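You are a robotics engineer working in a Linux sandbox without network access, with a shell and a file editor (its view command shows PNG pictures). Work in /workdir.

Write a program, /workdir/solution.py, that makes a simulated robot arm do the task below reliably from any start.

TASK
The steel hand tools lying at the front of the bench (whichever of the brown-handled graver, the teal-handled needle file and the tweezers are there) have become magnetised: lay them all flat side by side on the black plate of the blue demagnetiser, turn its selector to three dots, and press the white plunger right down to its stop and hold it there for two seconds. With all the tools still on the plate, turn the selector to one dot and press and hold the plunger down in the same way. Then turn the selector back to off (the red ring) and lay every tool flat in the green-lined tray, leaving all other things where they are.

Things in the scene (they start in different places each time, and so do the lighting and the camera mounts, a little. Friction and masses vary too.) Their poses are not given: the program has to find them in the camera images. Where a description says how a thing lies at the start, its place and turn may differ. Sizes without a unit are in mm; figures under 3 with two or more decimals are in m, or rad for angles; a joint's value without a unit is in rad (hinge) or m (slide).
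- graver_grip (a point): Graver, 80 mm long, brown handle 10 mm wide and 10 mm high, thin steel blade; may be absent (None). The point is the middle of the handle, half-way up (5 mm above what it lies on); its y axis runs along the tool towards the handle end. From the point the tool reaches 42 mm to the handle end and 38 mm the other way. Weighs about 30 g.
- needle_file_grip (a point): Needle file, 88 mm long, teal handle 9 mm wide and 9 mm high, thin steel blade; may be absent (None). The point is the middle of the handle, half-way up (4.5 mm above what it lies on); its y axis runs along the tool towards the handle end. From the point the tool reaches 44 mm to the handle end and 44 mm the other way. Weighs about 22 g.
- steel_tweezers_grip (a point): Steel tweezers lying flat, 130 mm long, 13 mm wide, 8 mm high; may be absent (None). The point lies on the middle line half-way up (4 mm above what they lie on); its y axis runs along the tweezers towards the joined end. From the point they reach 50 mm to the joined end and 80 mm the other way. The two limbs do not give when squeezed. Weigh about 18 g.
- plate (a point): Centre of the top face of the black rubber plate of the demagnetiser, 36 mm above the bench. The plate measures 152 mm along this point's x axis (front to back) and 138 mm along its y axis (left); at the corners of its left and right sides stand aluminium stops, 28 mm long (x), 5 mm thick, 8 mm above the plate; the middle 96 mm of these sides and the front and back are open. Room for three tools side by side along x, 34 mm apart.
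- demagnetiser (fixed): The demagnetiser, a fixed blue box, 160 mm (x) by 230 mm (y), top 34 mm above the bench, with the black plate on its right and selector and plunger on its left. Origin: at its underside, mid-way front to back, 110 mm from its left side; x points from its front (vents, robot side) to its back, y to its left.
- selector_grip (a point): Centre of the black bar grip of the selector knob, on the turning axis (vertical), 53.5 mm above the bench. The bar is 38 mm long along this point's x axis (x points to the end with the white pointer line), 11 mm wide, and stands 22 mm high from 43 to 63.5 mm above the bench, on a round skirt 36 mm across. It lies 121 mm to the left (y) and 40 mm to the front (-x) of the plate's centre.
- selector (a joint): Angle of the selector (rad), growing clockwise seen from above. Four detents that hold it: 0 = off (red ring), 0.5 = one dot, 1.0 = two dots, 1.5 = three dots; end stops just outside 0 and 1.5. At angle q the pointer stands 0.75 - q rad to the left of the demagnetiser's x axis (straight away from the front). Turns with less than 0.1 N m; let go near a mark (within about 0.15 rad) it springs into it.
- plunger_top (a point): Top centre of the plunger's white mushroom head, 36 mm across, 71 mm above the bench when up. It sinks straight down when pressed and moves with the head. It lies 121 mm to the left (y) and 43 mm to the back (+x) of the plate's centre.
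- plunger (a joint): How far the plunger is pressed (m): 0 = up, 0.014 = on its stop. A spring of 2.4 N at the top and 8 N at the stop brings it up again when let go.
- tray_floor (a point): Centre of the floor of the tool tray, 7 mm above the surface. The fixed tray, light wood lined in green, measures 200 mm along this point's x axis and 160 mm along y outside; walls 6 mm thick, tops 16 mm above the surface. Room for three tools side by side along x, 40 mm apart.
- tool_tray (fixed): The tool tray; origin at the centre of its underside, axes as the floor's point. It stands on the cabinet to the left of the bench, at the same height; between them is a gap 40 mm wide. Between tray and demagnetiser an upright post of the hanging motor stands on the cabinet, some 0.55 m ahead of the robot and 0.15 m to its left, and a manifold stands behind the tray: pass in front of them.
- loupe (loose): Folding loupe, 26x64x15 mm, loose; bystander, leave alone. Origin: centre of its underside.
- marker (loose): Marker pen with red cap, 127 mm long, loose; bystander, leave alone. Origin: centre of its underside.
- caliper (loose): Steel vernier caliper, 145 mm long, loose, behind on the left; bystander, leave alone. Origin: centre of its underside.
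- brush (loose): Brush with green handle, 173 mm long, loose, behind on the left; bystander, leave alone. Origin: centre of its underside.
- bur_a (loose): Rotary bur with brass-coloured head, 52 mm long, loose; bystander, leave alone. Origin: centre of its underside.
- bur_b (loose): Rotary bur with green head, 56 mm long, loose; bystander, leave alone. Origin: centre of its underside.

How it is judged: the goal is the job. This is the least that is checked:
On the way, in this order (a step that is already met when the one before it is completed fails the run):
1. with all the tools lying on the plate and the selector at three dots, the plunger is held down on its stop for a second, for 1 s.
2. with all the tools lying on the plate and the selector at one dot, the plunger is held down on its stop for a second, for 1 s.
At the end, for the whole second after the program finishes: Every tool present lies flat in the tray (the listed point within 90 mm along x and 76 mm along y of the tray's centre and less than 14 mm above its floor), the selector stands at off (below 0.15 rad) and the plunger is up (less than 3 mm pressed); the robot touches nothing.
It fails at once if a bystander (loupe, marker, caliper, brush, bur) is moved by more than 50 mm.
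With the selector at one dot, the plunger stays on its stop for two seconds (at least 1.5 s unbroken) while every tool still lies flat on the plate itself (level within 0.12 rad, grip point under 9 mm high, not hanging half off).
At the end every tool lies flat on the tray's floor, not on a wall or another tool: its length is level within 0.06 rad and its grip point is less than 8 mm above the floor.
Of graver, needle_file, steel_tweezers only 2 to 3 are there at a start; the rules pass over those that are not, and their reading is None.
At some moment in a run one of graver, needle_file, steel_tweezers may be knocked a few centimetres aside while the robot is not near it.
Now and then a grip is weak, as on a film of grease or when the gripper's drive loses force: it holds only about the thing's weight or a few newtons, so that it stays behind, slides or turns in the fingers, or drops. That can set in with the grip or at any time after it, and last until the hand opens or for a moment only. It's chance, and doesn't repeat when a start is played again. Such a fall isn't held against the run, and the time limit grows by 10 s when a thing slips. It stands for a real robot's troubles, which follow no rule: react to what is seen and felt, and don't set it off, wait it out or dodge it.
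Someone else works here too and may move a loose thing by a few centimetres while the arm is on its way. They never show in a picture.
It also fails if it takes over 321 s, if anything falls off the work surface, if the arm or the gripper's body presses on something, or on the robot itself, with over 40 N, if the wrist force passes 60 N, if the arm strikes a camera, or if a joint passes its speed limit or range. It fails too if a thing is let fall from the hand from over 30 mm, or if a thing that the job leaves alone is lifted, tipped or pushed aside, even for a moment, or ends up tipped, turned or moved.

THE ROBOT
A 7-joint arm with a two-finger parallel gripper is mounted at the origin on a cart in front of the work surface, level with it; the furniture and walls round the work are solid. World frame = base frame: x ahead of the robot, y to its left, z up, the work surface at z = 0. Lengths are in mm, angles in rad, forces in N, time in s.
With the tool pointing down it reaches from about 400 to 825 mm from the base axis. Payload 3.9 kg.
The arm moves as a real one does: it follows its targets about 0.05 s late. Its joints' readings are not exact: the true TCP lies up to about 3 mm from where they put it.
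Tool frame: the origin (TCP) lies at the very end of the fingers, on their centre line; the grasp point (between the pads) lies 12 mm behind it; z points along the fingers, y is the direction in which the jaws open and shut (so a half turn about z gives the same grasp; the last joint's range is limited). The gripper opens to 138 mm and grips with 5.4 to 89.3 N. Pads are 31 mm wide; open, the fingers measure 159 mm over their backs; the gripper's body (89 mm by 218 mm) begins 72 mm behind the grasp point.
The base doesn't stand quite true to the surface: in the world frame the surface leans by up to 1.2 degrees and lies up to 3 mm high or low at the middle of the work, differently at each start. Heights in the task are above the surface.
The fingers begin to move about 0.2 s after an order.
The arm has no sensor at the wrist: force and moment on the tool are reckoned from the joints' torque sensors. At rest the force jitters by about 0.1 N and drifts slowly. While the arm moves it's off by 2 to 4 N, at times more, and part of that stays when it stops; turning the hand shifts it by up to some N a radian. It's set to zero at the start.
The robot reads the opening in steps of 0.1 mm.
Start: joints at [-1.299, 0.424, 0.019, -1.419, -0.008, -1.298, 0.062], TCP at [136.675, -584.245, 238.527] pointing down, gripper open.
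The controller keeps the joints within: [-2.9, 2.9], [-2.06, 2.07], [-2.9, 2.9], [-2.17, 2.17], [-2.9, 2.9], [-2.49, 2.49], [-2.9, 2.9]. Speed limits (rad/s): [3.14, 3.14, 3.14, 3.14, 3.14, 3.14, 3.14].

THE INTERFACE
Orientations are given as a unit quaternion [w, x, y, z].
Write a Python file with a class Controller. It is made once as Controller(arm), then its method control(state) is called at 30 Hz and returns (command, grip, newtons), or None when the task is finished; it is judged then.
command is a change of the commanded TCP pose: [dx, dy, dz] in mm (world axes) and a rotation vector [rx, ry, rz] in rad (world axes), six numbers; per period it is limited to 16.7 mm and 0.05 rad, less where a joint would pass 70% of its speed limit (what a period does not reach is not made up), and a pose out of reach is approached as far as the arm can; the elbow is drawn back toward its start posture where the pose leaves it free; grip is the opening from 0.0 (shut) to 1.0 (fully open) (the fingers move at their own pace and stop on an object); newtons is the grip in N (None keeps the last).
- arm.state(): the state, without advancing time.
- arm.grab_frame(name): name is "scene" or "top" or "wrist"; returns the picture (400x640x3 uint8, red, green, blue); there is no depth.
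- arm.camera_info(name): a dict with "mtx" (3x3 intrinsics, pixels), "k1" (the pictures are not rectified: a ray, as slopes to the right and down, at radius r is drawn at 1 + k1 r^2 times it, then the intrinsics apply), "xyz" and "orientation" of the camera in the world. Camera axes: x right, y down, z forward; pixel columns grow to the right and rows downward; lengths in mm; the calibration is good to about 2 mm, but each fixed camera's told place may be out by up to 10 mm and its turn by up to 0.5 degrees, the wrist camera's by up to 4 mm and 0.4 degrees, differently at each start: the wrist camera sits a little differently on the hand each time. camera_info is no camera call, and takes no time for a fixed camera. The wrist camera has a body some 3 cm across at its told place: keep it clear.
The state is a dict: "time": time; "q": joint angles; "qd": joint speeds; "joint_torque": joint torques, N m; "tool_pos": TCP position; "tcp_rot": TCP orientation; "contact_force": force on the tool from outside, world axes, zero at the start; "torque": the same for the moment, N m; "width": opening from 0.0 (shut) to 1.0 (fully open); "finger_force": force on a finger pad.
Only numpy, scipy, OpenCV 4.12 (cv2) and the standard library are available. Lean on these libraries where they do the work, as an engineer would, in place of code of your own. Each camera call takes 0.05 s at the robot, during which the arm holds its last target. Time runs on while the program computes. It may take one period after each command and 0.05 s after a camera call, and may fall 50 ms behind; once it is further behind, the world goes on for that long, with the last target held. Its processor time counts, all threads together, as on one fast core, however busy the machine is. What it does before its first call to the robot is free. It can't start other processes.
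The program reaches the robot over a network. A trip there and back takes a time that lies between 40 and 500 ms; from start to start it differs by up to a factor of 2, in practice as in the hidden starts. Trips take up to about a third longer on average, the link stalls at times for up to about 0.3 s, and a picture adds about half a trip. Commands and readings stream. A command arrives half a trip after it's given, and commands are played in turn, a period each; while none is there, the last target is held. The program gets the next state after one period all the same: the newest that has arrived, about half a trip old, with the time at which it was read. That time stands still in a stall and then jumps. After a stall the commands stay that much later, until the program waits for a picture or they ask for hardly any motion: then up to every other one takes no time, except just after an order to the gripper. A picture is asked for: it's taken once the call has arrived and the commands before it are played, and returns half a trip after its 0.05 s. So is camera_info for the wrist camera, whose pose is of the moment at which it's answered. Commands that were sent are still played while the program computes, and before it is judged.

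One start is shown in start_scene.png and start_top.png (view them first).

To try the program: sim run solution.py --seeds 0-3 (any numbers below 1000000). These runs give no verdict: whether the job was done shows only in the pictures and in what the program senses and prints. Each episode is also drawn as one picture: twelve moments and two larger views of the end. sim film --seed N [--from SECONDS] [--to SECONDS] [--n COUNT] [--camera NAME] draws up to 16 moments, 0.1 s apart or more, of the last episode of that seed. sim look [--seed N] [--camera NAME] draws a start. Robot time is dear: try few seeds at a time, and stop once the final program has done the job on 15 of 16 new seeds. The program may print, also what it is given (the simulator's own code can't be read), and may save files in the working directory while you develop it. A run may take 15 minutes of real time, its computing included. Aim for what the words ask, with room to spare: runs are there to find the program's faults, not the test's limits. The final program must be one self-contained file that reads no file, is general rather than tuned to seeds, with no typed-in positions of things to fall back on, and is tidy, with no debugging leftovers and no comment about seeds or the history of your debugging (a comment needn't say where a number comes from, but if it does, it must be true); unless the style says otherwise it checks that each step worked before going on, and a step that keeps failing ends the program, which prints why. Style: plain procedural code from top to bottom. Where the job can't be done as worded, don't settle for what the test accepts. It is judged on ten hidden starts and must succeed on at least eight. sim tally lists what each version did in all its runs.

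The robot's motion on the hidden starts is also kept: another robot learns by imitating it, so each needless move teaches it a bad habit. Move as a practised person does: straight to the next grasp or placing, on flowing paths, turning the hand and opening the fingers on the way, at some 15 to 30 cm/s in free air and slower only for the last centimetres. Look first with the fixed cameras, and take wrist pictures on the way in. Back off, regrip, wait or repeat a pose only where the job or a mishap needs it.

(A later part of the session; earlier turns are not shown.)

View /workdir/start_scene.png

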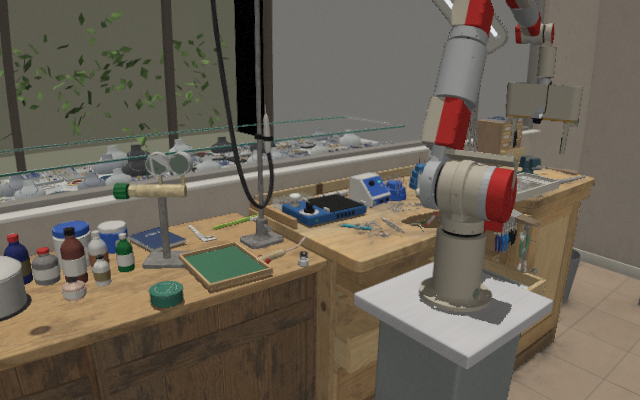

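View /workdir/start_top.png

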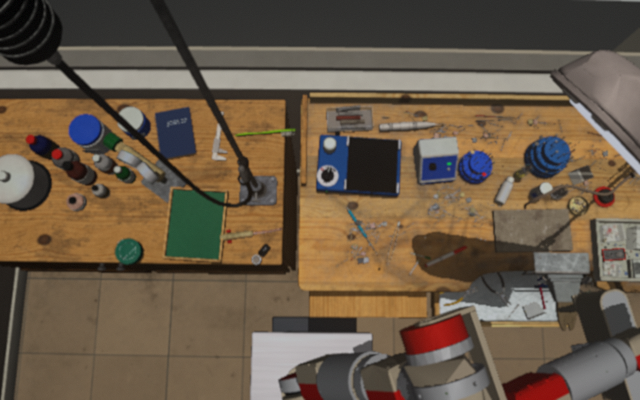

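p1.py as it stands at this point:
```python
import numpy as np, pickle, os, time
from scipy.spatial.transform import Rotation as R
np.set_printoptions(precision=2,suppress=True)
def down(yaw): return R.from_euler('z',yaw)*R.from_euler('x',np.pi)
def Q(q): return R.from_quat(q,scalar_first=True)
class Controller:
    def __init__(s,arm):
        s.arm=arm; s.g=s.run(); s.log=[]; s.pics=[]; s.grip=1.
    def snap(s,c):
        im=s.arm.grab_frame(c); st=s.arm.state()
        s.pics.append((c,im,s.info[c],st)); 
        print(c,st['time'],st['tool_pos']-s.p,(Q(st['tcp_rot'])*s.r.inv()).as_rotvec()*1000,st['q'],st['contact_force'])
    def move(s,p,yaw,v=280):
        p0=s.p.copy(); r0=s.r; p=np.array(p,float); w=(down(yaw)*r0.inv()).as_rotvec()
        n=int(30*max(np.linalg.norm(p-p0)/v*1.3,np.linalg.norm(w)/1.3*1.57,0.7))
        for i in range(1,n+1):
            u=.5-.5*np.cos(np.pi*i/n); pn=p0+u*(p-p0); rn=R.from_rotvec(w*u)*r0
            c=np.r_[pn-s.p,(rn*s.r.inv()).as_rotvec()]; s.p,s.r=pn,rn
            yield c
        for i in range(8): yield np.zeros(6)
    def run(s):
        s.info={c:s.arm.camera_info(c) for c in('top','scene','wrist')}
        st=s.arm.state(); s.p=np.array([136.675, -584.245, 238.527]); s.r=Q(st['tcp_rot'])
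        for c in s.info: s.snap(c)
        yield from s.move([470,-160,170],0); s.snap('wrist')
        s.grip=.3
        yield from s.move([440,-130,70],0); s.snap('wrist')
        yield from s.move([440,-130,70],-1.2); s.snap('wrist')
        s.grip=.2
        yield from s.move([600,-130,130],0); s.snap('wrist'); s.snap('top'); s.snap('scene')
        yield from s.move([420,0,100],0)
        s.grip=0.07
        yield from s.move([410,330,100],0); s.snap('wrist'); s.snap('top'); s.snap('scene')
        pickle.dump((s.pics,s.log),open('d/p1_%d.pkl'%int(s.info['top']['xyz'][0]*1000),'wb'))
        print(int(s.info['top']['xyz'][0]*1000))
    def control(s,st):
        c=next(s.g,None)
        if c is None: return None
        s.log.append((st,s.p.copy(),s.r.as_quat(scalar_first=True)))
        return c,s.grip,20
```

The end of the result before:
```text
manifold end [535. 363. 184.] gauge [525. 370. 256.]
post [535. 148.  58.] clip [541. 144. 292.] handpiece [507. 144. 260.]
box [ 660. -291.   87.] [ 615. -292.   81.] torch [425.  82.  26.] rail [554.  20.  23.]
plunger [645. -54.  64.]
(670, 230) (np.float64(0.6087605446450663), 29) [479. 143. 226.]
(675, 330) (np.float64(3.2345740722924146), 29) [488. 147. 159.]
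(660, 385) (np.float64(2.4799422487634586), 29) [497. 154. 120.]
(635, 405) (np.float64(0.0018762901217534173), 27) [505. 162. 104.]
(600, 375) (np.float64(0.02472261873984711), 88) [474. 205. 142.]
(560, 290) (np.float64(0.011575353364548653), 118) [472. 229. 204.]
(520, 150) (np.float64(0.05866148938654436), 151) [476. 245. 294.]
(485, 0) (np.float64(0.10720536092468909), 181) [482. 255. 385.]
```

```bash
cd /workdir; python3 - <<'E'
s=open('p1.py').read()
s=s.replace("yield from s.move([420,0,100],0)","yield from s.move([420,0,60],0)\n        yield from s.move([365,130,45],0); s.snap('wrist'); s.snap('top'); s.snap('scene')\n        yield from s.move([365,250,45],0); s.snap('wrist')").replace("[410,330,100]","[390,340,70]")
open('p1.py','w').write(s)
E
sim run p1.py --seeds 0-1
```

```text
seed 0: ran (16.19 s)
  peaks (forces smoothed over 0.04 s; joint_speed as a share of its limit): {'wrist_N': 5.94, 'joint_speed': 0.55}
  printed:
    top 0.2583 [ 6.4   5.47 -3.73] [-0.02 -0.01  0.01] [-1.3   0.42  0.03 -1.43 -0.   -1.3   0.06] [-0.03 -0.19  0.02]
    scene 0.4833 [ 6.4   5.46 -3.72] [-0.03 -0.01  0.01] [-1.3   0.42  0.03 -1.43 -0.   -1.3   0.06] [-0.08 -0.52 -0.08]
    wrist 0.7 [ 6.4   5.46 -3.72] [-0.03 -0.01  0.  ] [-1.3   0.42  0.03 -1.43 -0.   -1.3   0.06] [-0.12 -0.53 -0.01]
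    wrist 3.7 [-1.09 -0.34 -0.08] [-7.33 -6.7  -5.34] [-0.47  0.25  0.25 -1.85 -0.08 -1.04 -0.17] [-10.54  -3.6   -1.55]
    wrist 4.8917 [ 1.31 -0.48  0.78] [ -7.75 -11.49  -5.27] [-0.33  0.33  0.14 -2.05 -0.08 -0.75 -0.13] [-9.59 -4.19 -0.48]
    wrist 6.8 [-0.79  0.41 -0.57] [-10.99   4.15  -5.94] [-0.07  0.39 -0.17 -1.99  0.08 -0.77  0.92] [-2.93  1.82 -1.25]
    wrist 8.7167 [-0.43  0.02 -0.04] [-7.06 -8.07 -3.02] [-0.25  0.51  0.13 -1.57 -0.08 -1.06 -0.09] [-9.98 -4.74 -0.35]
    top 8.9333 [-0.44  0.03 -0.01] [-6.8  -8.16 -3.94] [-0.25  0.51  0.13 -1.57 -0.08 -1.06 -0.09] [-9.98 -4.42 -0.47]
    scene 9.1333 [-0.44  0.07 -0.  ] [-6.72 -8.18 -4.13] [-0.25  0.51  0.13 -1.57 -0.08 -1.06 -0.09] [-10.16  -4.63  -0.42]
    wrist 11.6333 [0.71 0.95 1.05] [ -5.07 -12.02  -6.54] [ 0.69  0.35 -0.31 -2.16  0.16 -0.64  0.28] [-10.44  -3.25  -1.45]
    top 11.8667 [-0.14 -0.04  0.05] [-6.76 -9.67 -6.31] [ 0.69  0.35 -0.31 -2.16  0.16 -0.64  0.28] [-8.94 -3.64 -1.88]
    scene 12.0583 [-0.14 -0.25 -0.07] [-6.97 -9.41 -6.31] [ 0.69  0.35 -0.31 -2.16  0.16 -0.64  0.28] [-8.4  -3.7  -1.94]
    wrist 13.25 [-0.23 -0.7  -0.49] [-7.14 -9.25 -7.08] [ 0.9   0.43 -0.27 -2.03  0.16 -0.7   0.54] [-9.25 -5.61 -0.88]
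    wrist 14.4167 [ 0.24  0.9  -0.85] [-8.22 -8.92 -4.39] [ 0.94  0.49 -0.21 -1.83  0.11 -0.84  0.69] [-10.1   -4.18  -0.62]
    top 14.6333 [ 0.6   0.61 -0.83] [-8.08 -9.   -5.27] [ 0.94  0.49 -0.21 -1.83  0.11 -0.84  0.69] [-10.35  -4.67  -0.86]
    scene 14.8417 [ 0.64  0.54 -0.65] [-7.82 -9.1  -5.49] [ 0.94  0.49 -0.21 -1.83  0.11 -0.84  0.69] [-10.43  -4.57  -1.21]
    256510
seed 1: ran (15.17 s)
  peaks (forces smoothed over 0.04 s; joint_speed as a share of its limit): {'wrist_N': 5.44, 'joint_speed': 0.55}
  printed:
    top 0.1667 [ 0.65  2.34 -8.59] [-1.57 -0.52  0.08] [-1.3   0.43  0.03 -1.43 -0.01 -1.29  0.07] [-0.88  0.36  1.36]
    scene 0.325 [ 0.63  2.48 -8.87] [-0.91 -0.42  0.04] [-1.3   0.43  0.03 -1.43 -0.01 -1.29  0.07] [0.2  1.95 0.19]
    wrist 0.4667 [ 0.7   2.39 -8.93] [-1.16 -0.55  0.08] [-1.3   0.43  0.03 -1.43 -0.01 -1.29  0.07] [ 0.08  1.76 -0.37]
    wrist 3.4 [-2.78 -5.1  -0.04] [ -7.03 -13.08  -5.6 ] [-0.47  0.25  0.25 -1.86 -0.07 -1.03 -0.19] [ 0.85  8.9  -0.33]
    wrist 4.5167 [2.41 1.73 0.71] [ -4.75 -18.39   9.71] [-0.33  0.33  0.15 -2.05 -0.07 -0.75 -0.15] [ 2.13  6.31 -2.79]
    wrist 6.3833 [-1.02 -0.43 -0.55] [-15.36  -0.26   2.38] [-0.06  0.39 -0.18 -1.99  0.07 -0.77  0.91] [-1.88  2.01 -1.78]
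    wrist 8.2417 [ 0.26  1.24 -0.06] [ -4.49 -15.     9.22] [-0.25  0.51  0.13 -1.57 -0.08 -1.05 -0.1 ] [ 2.37  7.1  -0.3 ]
    top 8.3833 [ 0.1   0.58 -0.01] [ -4.54 -15.06   7.57] [-0.25  0.51  0.13 -1.57 -0.08 -1.05 -0.1 ] [2.3  6.46 0.09]
    scene 8.5417 [ 0.04  0.29 -0.01] [ -4.44 -15.09   6.74] [-0.25  0.51  0.13 -1.57 -0.08 -1.05 -0.1 ] [ 2.01  6.68 -0.11]
    wrist 10.9917 [0.01 0.45 0.61] [ -3.32 -16.49   3.35] [ 0.71  0.35 -0.34 -2.16  0.18 -0.64  0.25] [ 3.83  7.19 -1.53]
    top 11.1417 [-0.06  0.09  0.17] [ -4.09 -15.6    3.7 ] [ 0.71  0.35 -0.34 -2.16  0.18 -0.64  0.25] [ 3.84  7.59 -2.05]
    scene 11.3 [-0.05 -0.15  0.01] [ -4.4  -15.27   3.72] [ 0.71  0.36 -0.34 -2.16  0.18 -0.64  0.25] [ 3.69  6.97 -1.92]
    wrist 12.425 [-1.58 -1.6  -0.51] [ -7.12 -10.99   2.96] [ 0.92  0.43 -0.3  -2.03  0.17 -0.7   0.51] [1.85 6.96 0.05]
    wrist 13.5417 [-0.39  0.36 -1.06] [ -7.86 -12.21   5.69] [ 0.96  0.49 -0.23 -1.83  0.13 -0.83  0.66] [3.19 8.1  0.06]
    top 13.7 [ 0.21  0.41 -0.99] [ -6.94 -13.28   5.03] [ 0.96  0.49 -0.23 -1.83  0.13 -0.83  0.66] [ 2.87  7.75 -0.56]
    scene 13.85 [ 0.72  0.67 -0.61] [ -5.52 -14.72   4.73] [ 0.96  0.49 -0.23 -1.83  0.13 -0.83  0.66] [ 2.86  8.62 -1.4 ]
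    273337
seed 0 drawn, picture: /workdir/pics/film_3_0.png
seed 1 drawn, picture: /workdir/pics/film_3_1.png
2 run
```

```bash
cd /workdir; python3 -c "
import pickle,cv2,numpy as np
for n,f in (('a','256510'),('b','273337')):
  P,L=pickle.load(open(f'd/p1_{f}.pkl','rb'))
  I=[cv2.resize(P[i][1][...,::-1],None,fx=1.5,fy=1.5,interpolation=cv2.INTER_CUBIC) for i in ((3,4,5,6,9,13) if n=='a' else (3,4,6,11,12,15))]
  cv2.imwrite(n+'.png',np.vstack([np.hstack(I[i:i+2]) for i in (0,2,4)]))"
```

View /workdir/a.png

View /workdir/b.png

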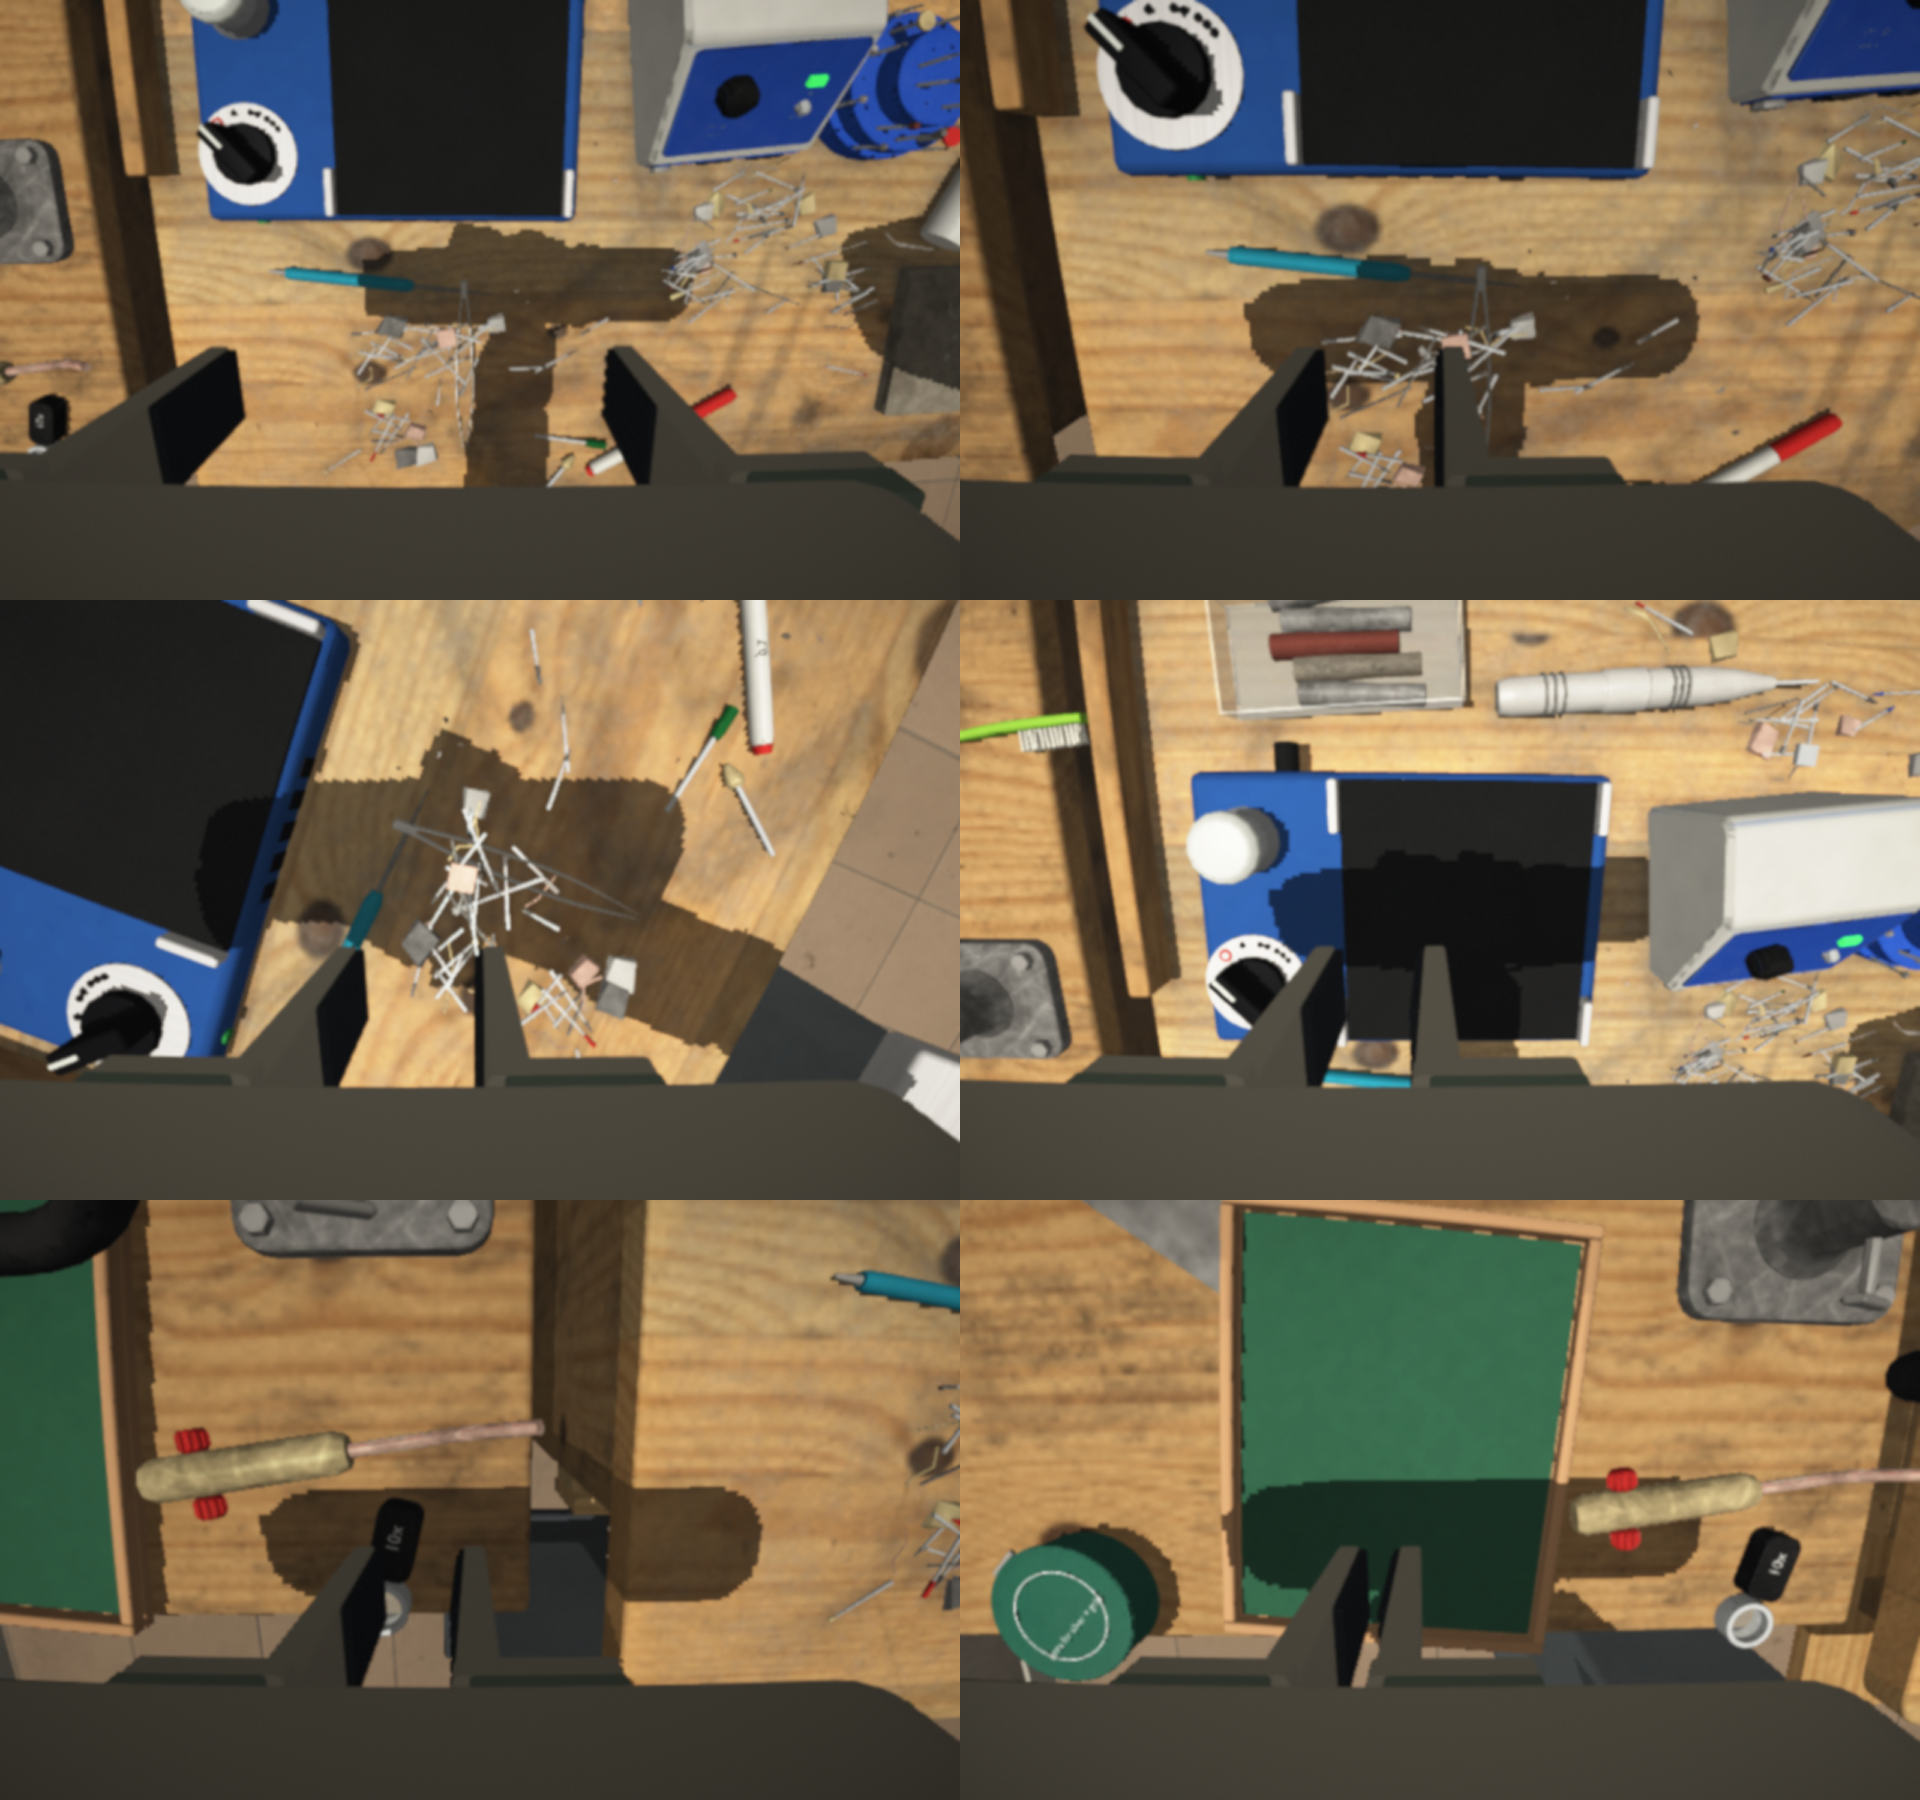

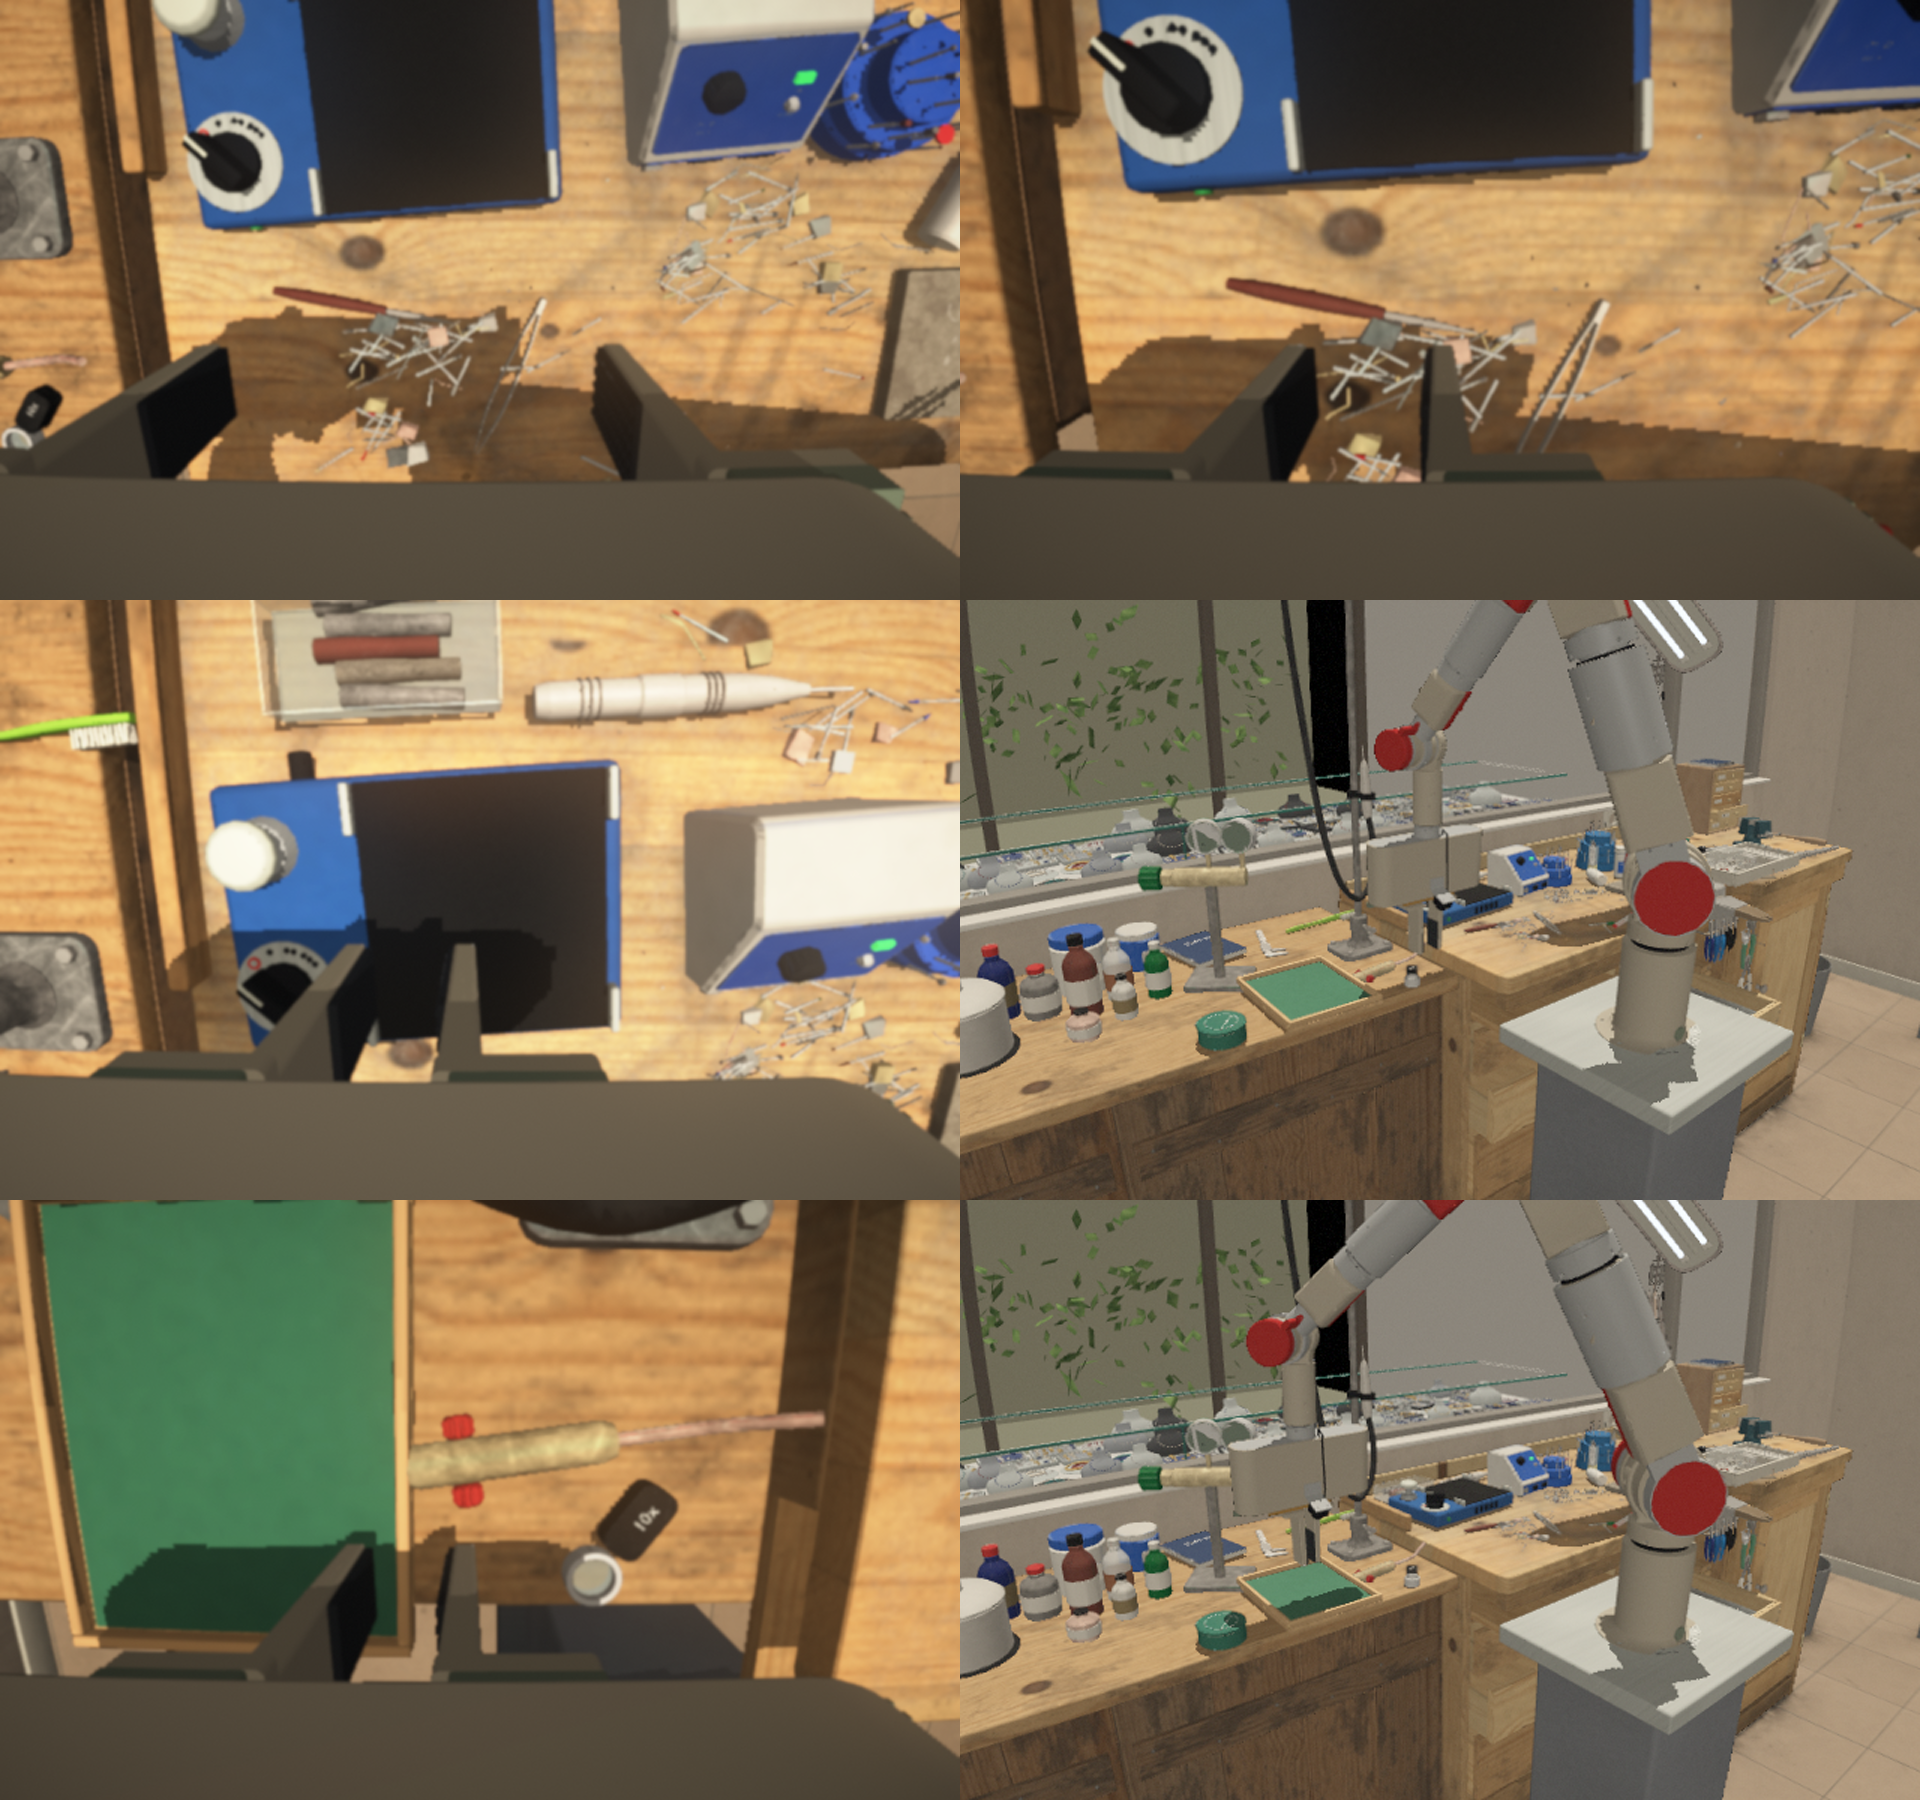

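```bash
cd /workdir; python3 - <<'E'
s=open('p1.py').read()
a=s.index("        for c in s.info: s.snap(c)"); b=s.index("        pickle.dump")
s=s[:a]+'''        m=s.r.as_matrix(); s.r=down(np.arctan2(m[1,0],m[0,0]))
        s.snap('top')
        yield from s.move([415,-140,180],0); s.snap('wrist')
        s.grip=.22
        yield from s.move([590,-160,85],0); s.snap('wrist')
        yield from s.move([590,-160,54],0)
        F=[]
        for i in range(70):
            yield np.array([0,0,-.5,0,0,0]); s.p=s.p-[0,0,.5]
            F.append(s.arm.state()['contact_force'][2])
            if i>16 and F[-1]-np.median(F[8:16])>10: break
        for i in range(12): yield np.zeros(6)
'''+s[b:].replace('p1_','p2_')
open('p2.py','w').write(s)
E
sim run p2.py --seeds 2-11 | grep -v drawn; python3 -c "
import pickle,glob,numpy as np
np.set_printoptions(precision=2,suppress=True)
for f in sorted(glob.glob('d/p2*'))[:2]:
  P,L=pickle.load(open(f,'rb'))
  for st,p,r in L[-95::2]: print(round(st['time'],2),p[2].round(1),st['tool_pos'],st['contact_force'])
"
```

```text
seed 2: ran (8.95 s)
  peaks (forces smoothed over 0.04 s; joint_speed as a share of its limit): {'wrist_N': 21.89, 'joint_speed': 0.23}; upsets: ['needle_file was moved 19 mm at 2.6 s']
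  printed:
    top 0.2083 [ 6.96  4.3  -9.59] [16.37 -2.87  0.6 ] [-1.29  0.43  0.03 -1.43 -0.   -1.29  0.06] [ 0.1  -2.31 -2.87]
    wrist 3.1083 [-0.28 -0.61 -0.13] [-1.85  0.39 -5.16] [-0.47  0.14  0.25 -1.97 -0.04 -1.04 -0.2 ] [ 0.96  0.94 -2.14]
    wrist 4.45 [-0.07 -0.15 -0.24] [-0.59  0.4  -5.93] [-0.34  0.55  0.19 -1.62 -0.12 -0.98 -0.1 ] [2.3  2.24 0.92]
    235762
seed 3: ran (8.64 s)
  peaks (forces smoothed over 0.04 s; joint_speed as a share of its limit): {'wrist_N': 14.52, 'joint_speed': 0.23}; upsets: ['graver was moved 25 mm at 1.8 s']
  printed:
    top 0.1667 [ 7.67  0.6  -6.2 ] [ 7.91 -3.5  -0.55] [-1.29  0.43  0.03 -1.42 -0.01 -1.29  0.06] [-1.36 -1.07  0.04]
    wrist 3.0167 [-0.37 -0.58 -0.09] [ -1.89   0.66 -11.06] [-0.47  0.14  0.25 -1.97 -0.04 -1.04 -0.19] [-2.35 -1.91 -2.8 ]
    wrist 4.3417 [ 0.27 -0.18 -0.25] [ -0.66  -0.52 -12.23] [-0.34  0.55  0.19 -1.62 -0.12 -0.97 -0.1 ] [-3.33 -0.48 -1.53]
    228055
seed 4: ran (8.82 s)
  peaks (forces smoothed over 0.04 s; joint_speed as a share of its limit): {'wrist_N': 17.21, 'joint_speed': 0.23}
  printed:
    top 0.2583 [ 1.24  3.18 -9.87] [17.31 -2.67 -0.35] [-1.3   0.43  0.03 -1.43 -0.   -1.29  0.06] [ 0.95  0.8  -2.01]
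    wrist 3.15 [-1.32 -2.49 -0.13] [-1.95  1.33 -4.92] [-0.48  0.14  0.25 -1.97 -0.04 -1.04 -0.2 ] [ 4.93 -0.1  -0.1 ]
    wrist 4.675 [-0.89  0.51  0.38] [-0.2   2.72 -0.24] [-0.34  0.55  0.19 -1.62 -0.12 -0.98 -0.11] [ 6.92  0.5  -1.54]
    269764
seed 5: ran (8.93 s)
  peaks (forces smoothed over 0.04 s; joint_speed as a share of its limit): {'wrist_N': 18.32, 'joint_speed': 0.23}
  printed:
    top 0.175 [ 6.73  4.42 -8.74] [16.18 -2.88 -0.69] [-1.3   0.43  0.03 -1.43 -0.   -1.3   0.06] [ 0.22 -2.01  0.95]
    wrist 3.0583 [ 0.25 -0.63 -0.16] [ -2.06  -1.27 -13.3 ] [-0.47  0.14  0.25 -1.97 -0.04 -1.04 -0.19] [-0.95 -4.   -1.92]
    wrist 4.4667 [ 0.83  2.24 -0.02] [-1.06 -0.32 -9.68] [-0.33  0.55  0.19 -1.62 -0.12 -0.98 -0.1 ] [-1.32 -3.35  1.  ]
    230066
seed 6: ran (9.02 s)
  peaks (forces smoothed over 0.04 s; joint_speed as a share of its limit): {'wrist_N': 19.92, 'joint_speed': 0.23}
  printed:
    top 0.2833 [ 0.72  4.77 -3.68] [12.47 -3.67 -0.19] [-1.3   0.42  0.03 -1.43 -0.   -1.3   0.06] [-0.11  0.2   0.07]
    wrist 3.375 [-0.62 -0.56 -0.14] [-1.65  1.24  0.93] [-0.47  0.14  0.25 -1.97 -0.04 -1.04 -0.2 ] [-4.26 -2.24  0.1 ]
    wrist 4.75 [ 0.05  4.7  -0.46] [0.8  3.88 7.82] [-0.33  0.55  0.19 -1.62 -0.12 -0.98 -0.11] [-7.72 -3.54 -0.19]
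    255351
seed 7: ran (8.68 s)
  peaks (forces smoothed over 0.04 s; joint_speed as a share of its limit): {'wrist_N': 17.24, 'joint_speed': 0.27}
  printed:
    top 0.175 [ 5.89  5.8  -3.67] [11.55 -1.98 -0.29] [-1.29  0.42  0.03 -1.43 -0.01 -1.3   0.06] [-0.58  0.67 -0.06]
    wrist 3.1333 [-0.17 -0.6  -0.13] [-1.99 -0.03 -8.54] [-0.47  0.14  0.25 -1.97 -0.04 -1.04 -0.19] [-2.44  2.52  0.23]
    wrist 4.45 [ 0.14 -0.18 -0.38] [-0.63 -0.13 -9.67] [-0.34  0.55  0.19 -1.62 -0.12 -0.97 -0.1 ] [-3.24  0.79  0.19]
    238504
seed 8: ran (9.11 s)
  peaks (forces smoothed over 0.04 s; joint_speed as a share of its limit): {'wrist_N': 22.54, 'joint_speed': 0.29}; upsets: ['graver was moved 16 mm at 3.8 s']
  printed:
    top 0.2417 [ 0.9   2.97 -3.65] [ 7.17 -3.74  0.05] [-1.3   0.42  0.03 -1.43 -0.01 -1.3   0.07] [ 0.31 -0.13  0.17]
    wrist 3.3417 [ 0.17 -2.03 -0.2 ] [-1.92 -2.26  1.53] [-0.48  0.14  0.25 -1.97 -0.04 -1.04 -0.21] [ 8.97  2.35 -0.26]
    wrist 4.7 [ 0.28  2.09 -0.4 ] [0.09 1.21 7.21] [-0.34  0.55  0.19 -1.62 -0.12 -0.98 -0.11] [7.82 2.2  0.61]
    237925
seed 9: ran (8.99 s)
  peaks (forces smoothed over 0.04 s; joint_speed as a share of its limit): {'wrist_N': 20.84, 'joint_speed': 0.23}; upsets: ['graver was moved 22 mm at 2.4 s']
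  printed:
    top 0.2583 [ 1.    2.48 -3.61] [ 5.8  -4.13  0.06] [-1.3   0.42  0.03 -1.43 -0.01 -1.29  0.06] [-0.12 -0.28  0.07]
    wrist 3.1917 [-1.85 -4.17 -0.12] [-1.79  1.27 -5.72] [-0.48  0.14  0.25 -1.97 -0.04 -1.04 -0.2 ] [ 0.21  5.79 -2.72]
    wrist 4.5667 [-0.97  0.72 -0.4 ] [0.65 3.79 3.16] [-0.34  0.55  0.19 -1.62 -0.12 -0.98 -0.11] [-2.53  3.6  -0.07]
    248272
seed 10: ran (9.44 s)
  peaks (forces smoothed over 0.04 s; joint_speed as a share of its limit): {'wrist_N': 33.36, 'joint_speed': 0.22}
  printed:
    top 0.2583 [ 0.83  2.93 -9.76] [16.56 -1.    0.23] [-1.3   0.43  0.03 -1.43 -0.01 -1.29  0.06] [ 0.6   1.02 -1.91]
    wrist 3.275 [-0.56 -0.45 -0.14] [-1.37  1.2  -0.6 ] [-0.47  0.14  0.25 -1.97 -0.04 -1.04 -0.2 ] [ 0.57 -2.72 -0.28]
    wrist 4.65 [-0.33  1.77 -0.27] [-0.56  2.82  1.87] [-0.34  0.55  0.19 -1.62 -0.12 -0.98 -0.11] [-0.59 -3.77 -2.76]
    261350
seed 11: ran (9.06 s)
  peaks (forces smoothed over 0.04 s; joint_speed as a share of its limit): {'wrist_N': 19.99, 'joint_speed': 0.27}
  printed:
    top 0.2083 [ 7.62  0.47 -0.38] [-1.34 -6.51  0.23] [-1.29  0.42  0.03 -1.42 -0.01 -1.29  0.06] [0.36 0.07 0.22]
    wrist 3.0833 [-1.02 -2.39 -0.09] [ -1.83   0.68 -16.26] [-0.48  0.14  0.25 -1.97 -0.04 -1.04 -0.19] [2.81 1.1  1.42]
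    wrist 4.6333 [ 0.1  -1.02  0.8 ] [ -1.37  -1.59 -13.69] [-0.34  0.55  0.19 -1.62 -0.12 -0.98 -0.1 ] [3.27 0.5  1.34]
    217766
10 run
4.12 85.0 [ 567.12 -160.3    97.97] [ 9.29 -1.71 -1.44]
4.18 85.0 [ 579.7  -160.09   91.  ] [ 3.32 -0.08 -0.84]
4.26 84.8 [ 588.81 -159.71   86.12] [3.17 2.41 0.97]
4.7 83.5 [ 590.25 -160.54   85.61] [4.37 0.15 0.76]
4.78 80.9 [ 590.05 -160.38   85.17] [4.13 0.23 0.62]
4.84 77.2 [ 589.43 -160.24   84.25] [4.19 0.9  1.39]
4.9 72.9 [ 589.17 -160.09   82.78] [3.73 1.4  1.39]
4.97 68.3 [ 590.25 -160.32   80.37] [3.02 0.46 0.84]
5.03 63.8 [ 592.2  -160.64   77.21] [2.62 1.01 0.95]
5.11 59.8 [ 594.6  -161.07   72.9 ] [ 2.02 -0.    1.8 ]
5.17 56.7 [ 593.87 -160.77   67.79] [ 3.   -0.17  1.78]
5.23 54.7 [ 592.48 -160.46   63.21] [2.81 0.32 0.16]
5.3 54.0 [ 591.7  -160.34   59.07] [2.37 0.95 0.86]
5.37 54.0 [ 591.15 -160.21   56.08] [1.79 0.56 0.95]
5.43 54.0 [ 590.73 -160.1    54.43] [1.73 0.16 1.39]
5.5 54.0 [ 590.55 -160.09   54.14] [ 1.81 -0.06  1.43]
5.57 54.0 [ 590.41 -160.07   54.15] [ 1.87 -0.11  1.5 ]
5.63 53.5 [ 590.   -159.95   53.98] [ 1.9  -0.02  1.82]
5.71 52.5 [ 589.63 -159.87   53.79] [ 2.46 -0.26  1.39]
5.78 51.5 [ 589.42 -159.85   53.27] [ 2.78 -0.58  2.4 ]
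5.84 50.5 [ 589.48 -159.85   52.18] [ 2.91 -1.    1.36]
5.91 49.5 [ 589.6  -159.87   51.21] [ 3.44 -1.33  2.22]
5.97 48.5 [ 589.67 -159.89   50.23] [ 3.51 -0.98  2.44]
6.04 47.5 [ 589.8  -159.92   49.27] [ 3.21 -0.52  2.  ]
6.1 46.5 [ 589.9  -159.95   48.46] [ 2.34 -0.62  2.19]
6.17 45.5 [ 590.03 -159.98   47.52] [ 2.04 -0.04  2.34]
6.23 44.5 [ 590.16 -160.01   46.6 ] [2.58 0.25 2.54]
6.31 43.5 [ 590.32 -160.05   45.56] [1.17 0.44 2.66]
6.37 42.5 [ 590.45 -160.08   44.76] [1.72 0.07 2.57]
6.44 41.5 [ 590.62 -160.12   43.73] [2.23 0.34 2.9 ]
6.51 40.5 [ 590.77 -160.15   42.81] [2.08 0.82 2.36]
6.57 39.5 [ 590.91 -160.19   42.01] [1.6  0.91 2.6 ]
6.64 38.5 [ 591.08 -160.23   40.94] [1.86 1.65 2.75]
6.7 37.5 [ 590.41 -160.06   39.78] [1.3  1.08 0.72]
6.77 36.5 [ 590.12 -160.     38.57] [1.55 0.87 0.19]
6.84 35.5 [ 590.13 -160.01   37.46] [ 2.18  1.7  -0.69]
6.91 34.5 [ 590.07 -159.99   36.43] [ 2.47  1.83 -0.09]
6.97 33.5 [ 590.05 -159.98   35.42] [2.4  2.19 0.07]
7.03 32.5 [ 590.04 -159.99   34.54] [1.77 2.63 0.69]
7.09 31.5 [ 590.04 -159.99   33.67] [2.17 2.35 1.12]
7.17 30.5 [ 590.02 -160.     33.51] [1.41 2.63 6.89]
7.24 29.5 [ 590.  -160.    33.4] [ 1.07  2.91 11.84]
7.3 29.0 [ 590.01 -159.99   33.34] [ 1.01  2.72 15.34]
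7.38 29.0 [ 590.02 -159.99   33.27] [-0.02  2.9  20.47]
7.44 29.0 [ 590.02 -159.98   33.25] [ 0.01  2.6  20.99]
7.5 29.0 [ 590.02 -159.99   33.26] [ 0.43  2.61 20.57]
7.58 29.0 [ 590.02 -159.98   33.27] [ 0.62  2.32 19.99]
7.64 29.0 [ 590.01 -159.98   33.27] [ 0.98  2.12 19.53]
3.95 85.0 [ 588.92 -158.5    84.46] [-0.76  0.4  -3.53]
4.02 85.0 [ 591.23 -159.11   83.32] [-0.87  0.65 -3.37]
4.08 85.0 [ 590.75 -160.01   84.03] [-3.48  0.15 -1.33]
4.15 85.0 [ 590.42 -160.82   84.18] [-2.93 -0.77 -2.  ]
4.38 84.3 [ 590.27 -160.15   84.7 ] [-3.29 -0.67 -1.47]
4.44 82.3 [ 590.   -160.18   84.72] [-3.52 -0.62 -1.24]
4.51 79.2 [ 589.61 -160.17   84.67] [-4.06 -0.68 -0.9 ]
4.58 75.2 [ 589.71 -160.23   83.91] [-4.33 -0.65 -0.42]
4.64 70.7 [ 590.89 -160.41   81.44] [-4.01  0.85 -0.97]
4.71 66.1 [ 592.61 -160.73   78.35] [-4.1   0.08 -1.33]
4.77 61.8 [ 594.21 -161.07   75.12] [-3.95  0.11 -1.04]
4.84 58.1 [ 593.79 -160.9    69.5 ] [-2.9   0.89  0.05]
4.91 55.5 [ 592.52 -160.56   64.07] [-3.63 -0.27 -2.6 ]
4.97 54.2 [ 591.75 -160.39   59.73] [-4.34 -0.61 -3.56]
5.04 54.0 [ 591.15 -160.23   56.48] [-2.09 -1.35 -3.77]
5.1 54.0 [ 590.77 -160.13   54.77] [-0.89 -1.6  -2.97]
5.17 54.0 [ 590.53 -160.09   54.16] [-1.02 -1.23 -3.26]
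5.24 54.0 [ 590.31 -160.06   54.19] [-0.89 -0.62 -2.9 ]
5.31 54.0 [ 589.91 -159.95   54.  ] [-1.   -0.54 -2.95]
5.37 53.0 [ 589.61 -159.89   53.87] [-1.05 -0.79 -2.91]
5.44 52.0 [ 589.35 -159.84   53.47] [-0.83 -0.95 -2.6 ]
5.51 51.0 [ 589.48 -159.86   52.47] [-0.65 -1.11 -3.17]
5.58 50.0 [ 589.53 -159.86   51.44] [-0.47 -0.62 -2.57]
5.64 49.0 [ 589.65 -159.88   50.48] [-0.27 -1.15 -3.1 ]
5.71 48.0 [ 589.76 -159.92   49.51] [ 0.16 -0.75 -2.2 ]
5.78 47.0 [ 589.88 -159.94   48.58] [ 0.25 -1.15 -1.95]
5.84 46.0 [ 590.01 -159.98   47.64] [-0.17 -1.39 -1.91]
5.91 45.0 [ 590.15 -160.01   46.72] [-0.79 -1.06 -3.1 ]
5.97 44.0 [ 590.28 -160.04   45.8 ] [-0.36 -1.09 -2.85]
6.04 43.0 [ 590.43 -160.08   44.88] [-1.1   0.03 -2.57]
6.11 42.0 [ 590.58 -160.11   43.96] [-0.95  0.53 -2.11]
6.17 41.0 [ 590.73 -160.14   43.04] [-1.03  0.72 -1.58]
6.24 40.0 [ 590.89 -160.18   42.13] [-1.49  0.01 -0.73]
6.31 39.0 [ 591.06 -160.22   41.21] [-0.55 -0.15 -0.4 ]
6.37 38.0 [ 590.55 -160.1    40.11] [-1.4   0.15 -1.41]
6.44 37.0 [ 590.13 -160.     38.7 ] [-1.58 -0.06 -0.76]
6.51 36.0 [ 590.13 -160.01   37.72] [-1.46 -0.08 -0.24]
6.58 35.0 [ 590.08 -159.99   36.69] [-1.67  0.45 -0.01]
6.64 34.0 [ 590.05 -159.99   35.67] [-1.6   0.91  0.28]
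6.71 33.0 [ 590.04 -159.99   34.67] [-1.74  0.59  0.47]
6.77 32.0 [ 590.04 -159.98   33.79] [-1.71  0.29  0.52]
6.83 31.0 [ 590.04 -160.     33.45] [-3.22  0.42  4.91]
6.91 30.5 [ 590.03 -160.     33.35] [-3.08  0.88  9.88]
6.97 30.5 [ 590.01 -160.     33.29] [-3.27  0.94 13.74]
7.04 30.5 [ 590.01 -160.     33.29] [-3.15  0.6  13.62]
7.11 30.5 [ 590.02 -160.     33.3 ] [-3.12  0.4  13.27]
7.17 30.5 [ 590.02 -160.     33.3 ] [-3.03  0.39 12.94]
7.23 30.5 [ 590.02 -160.     33.31] [-2.78  0.32 12.72]
```

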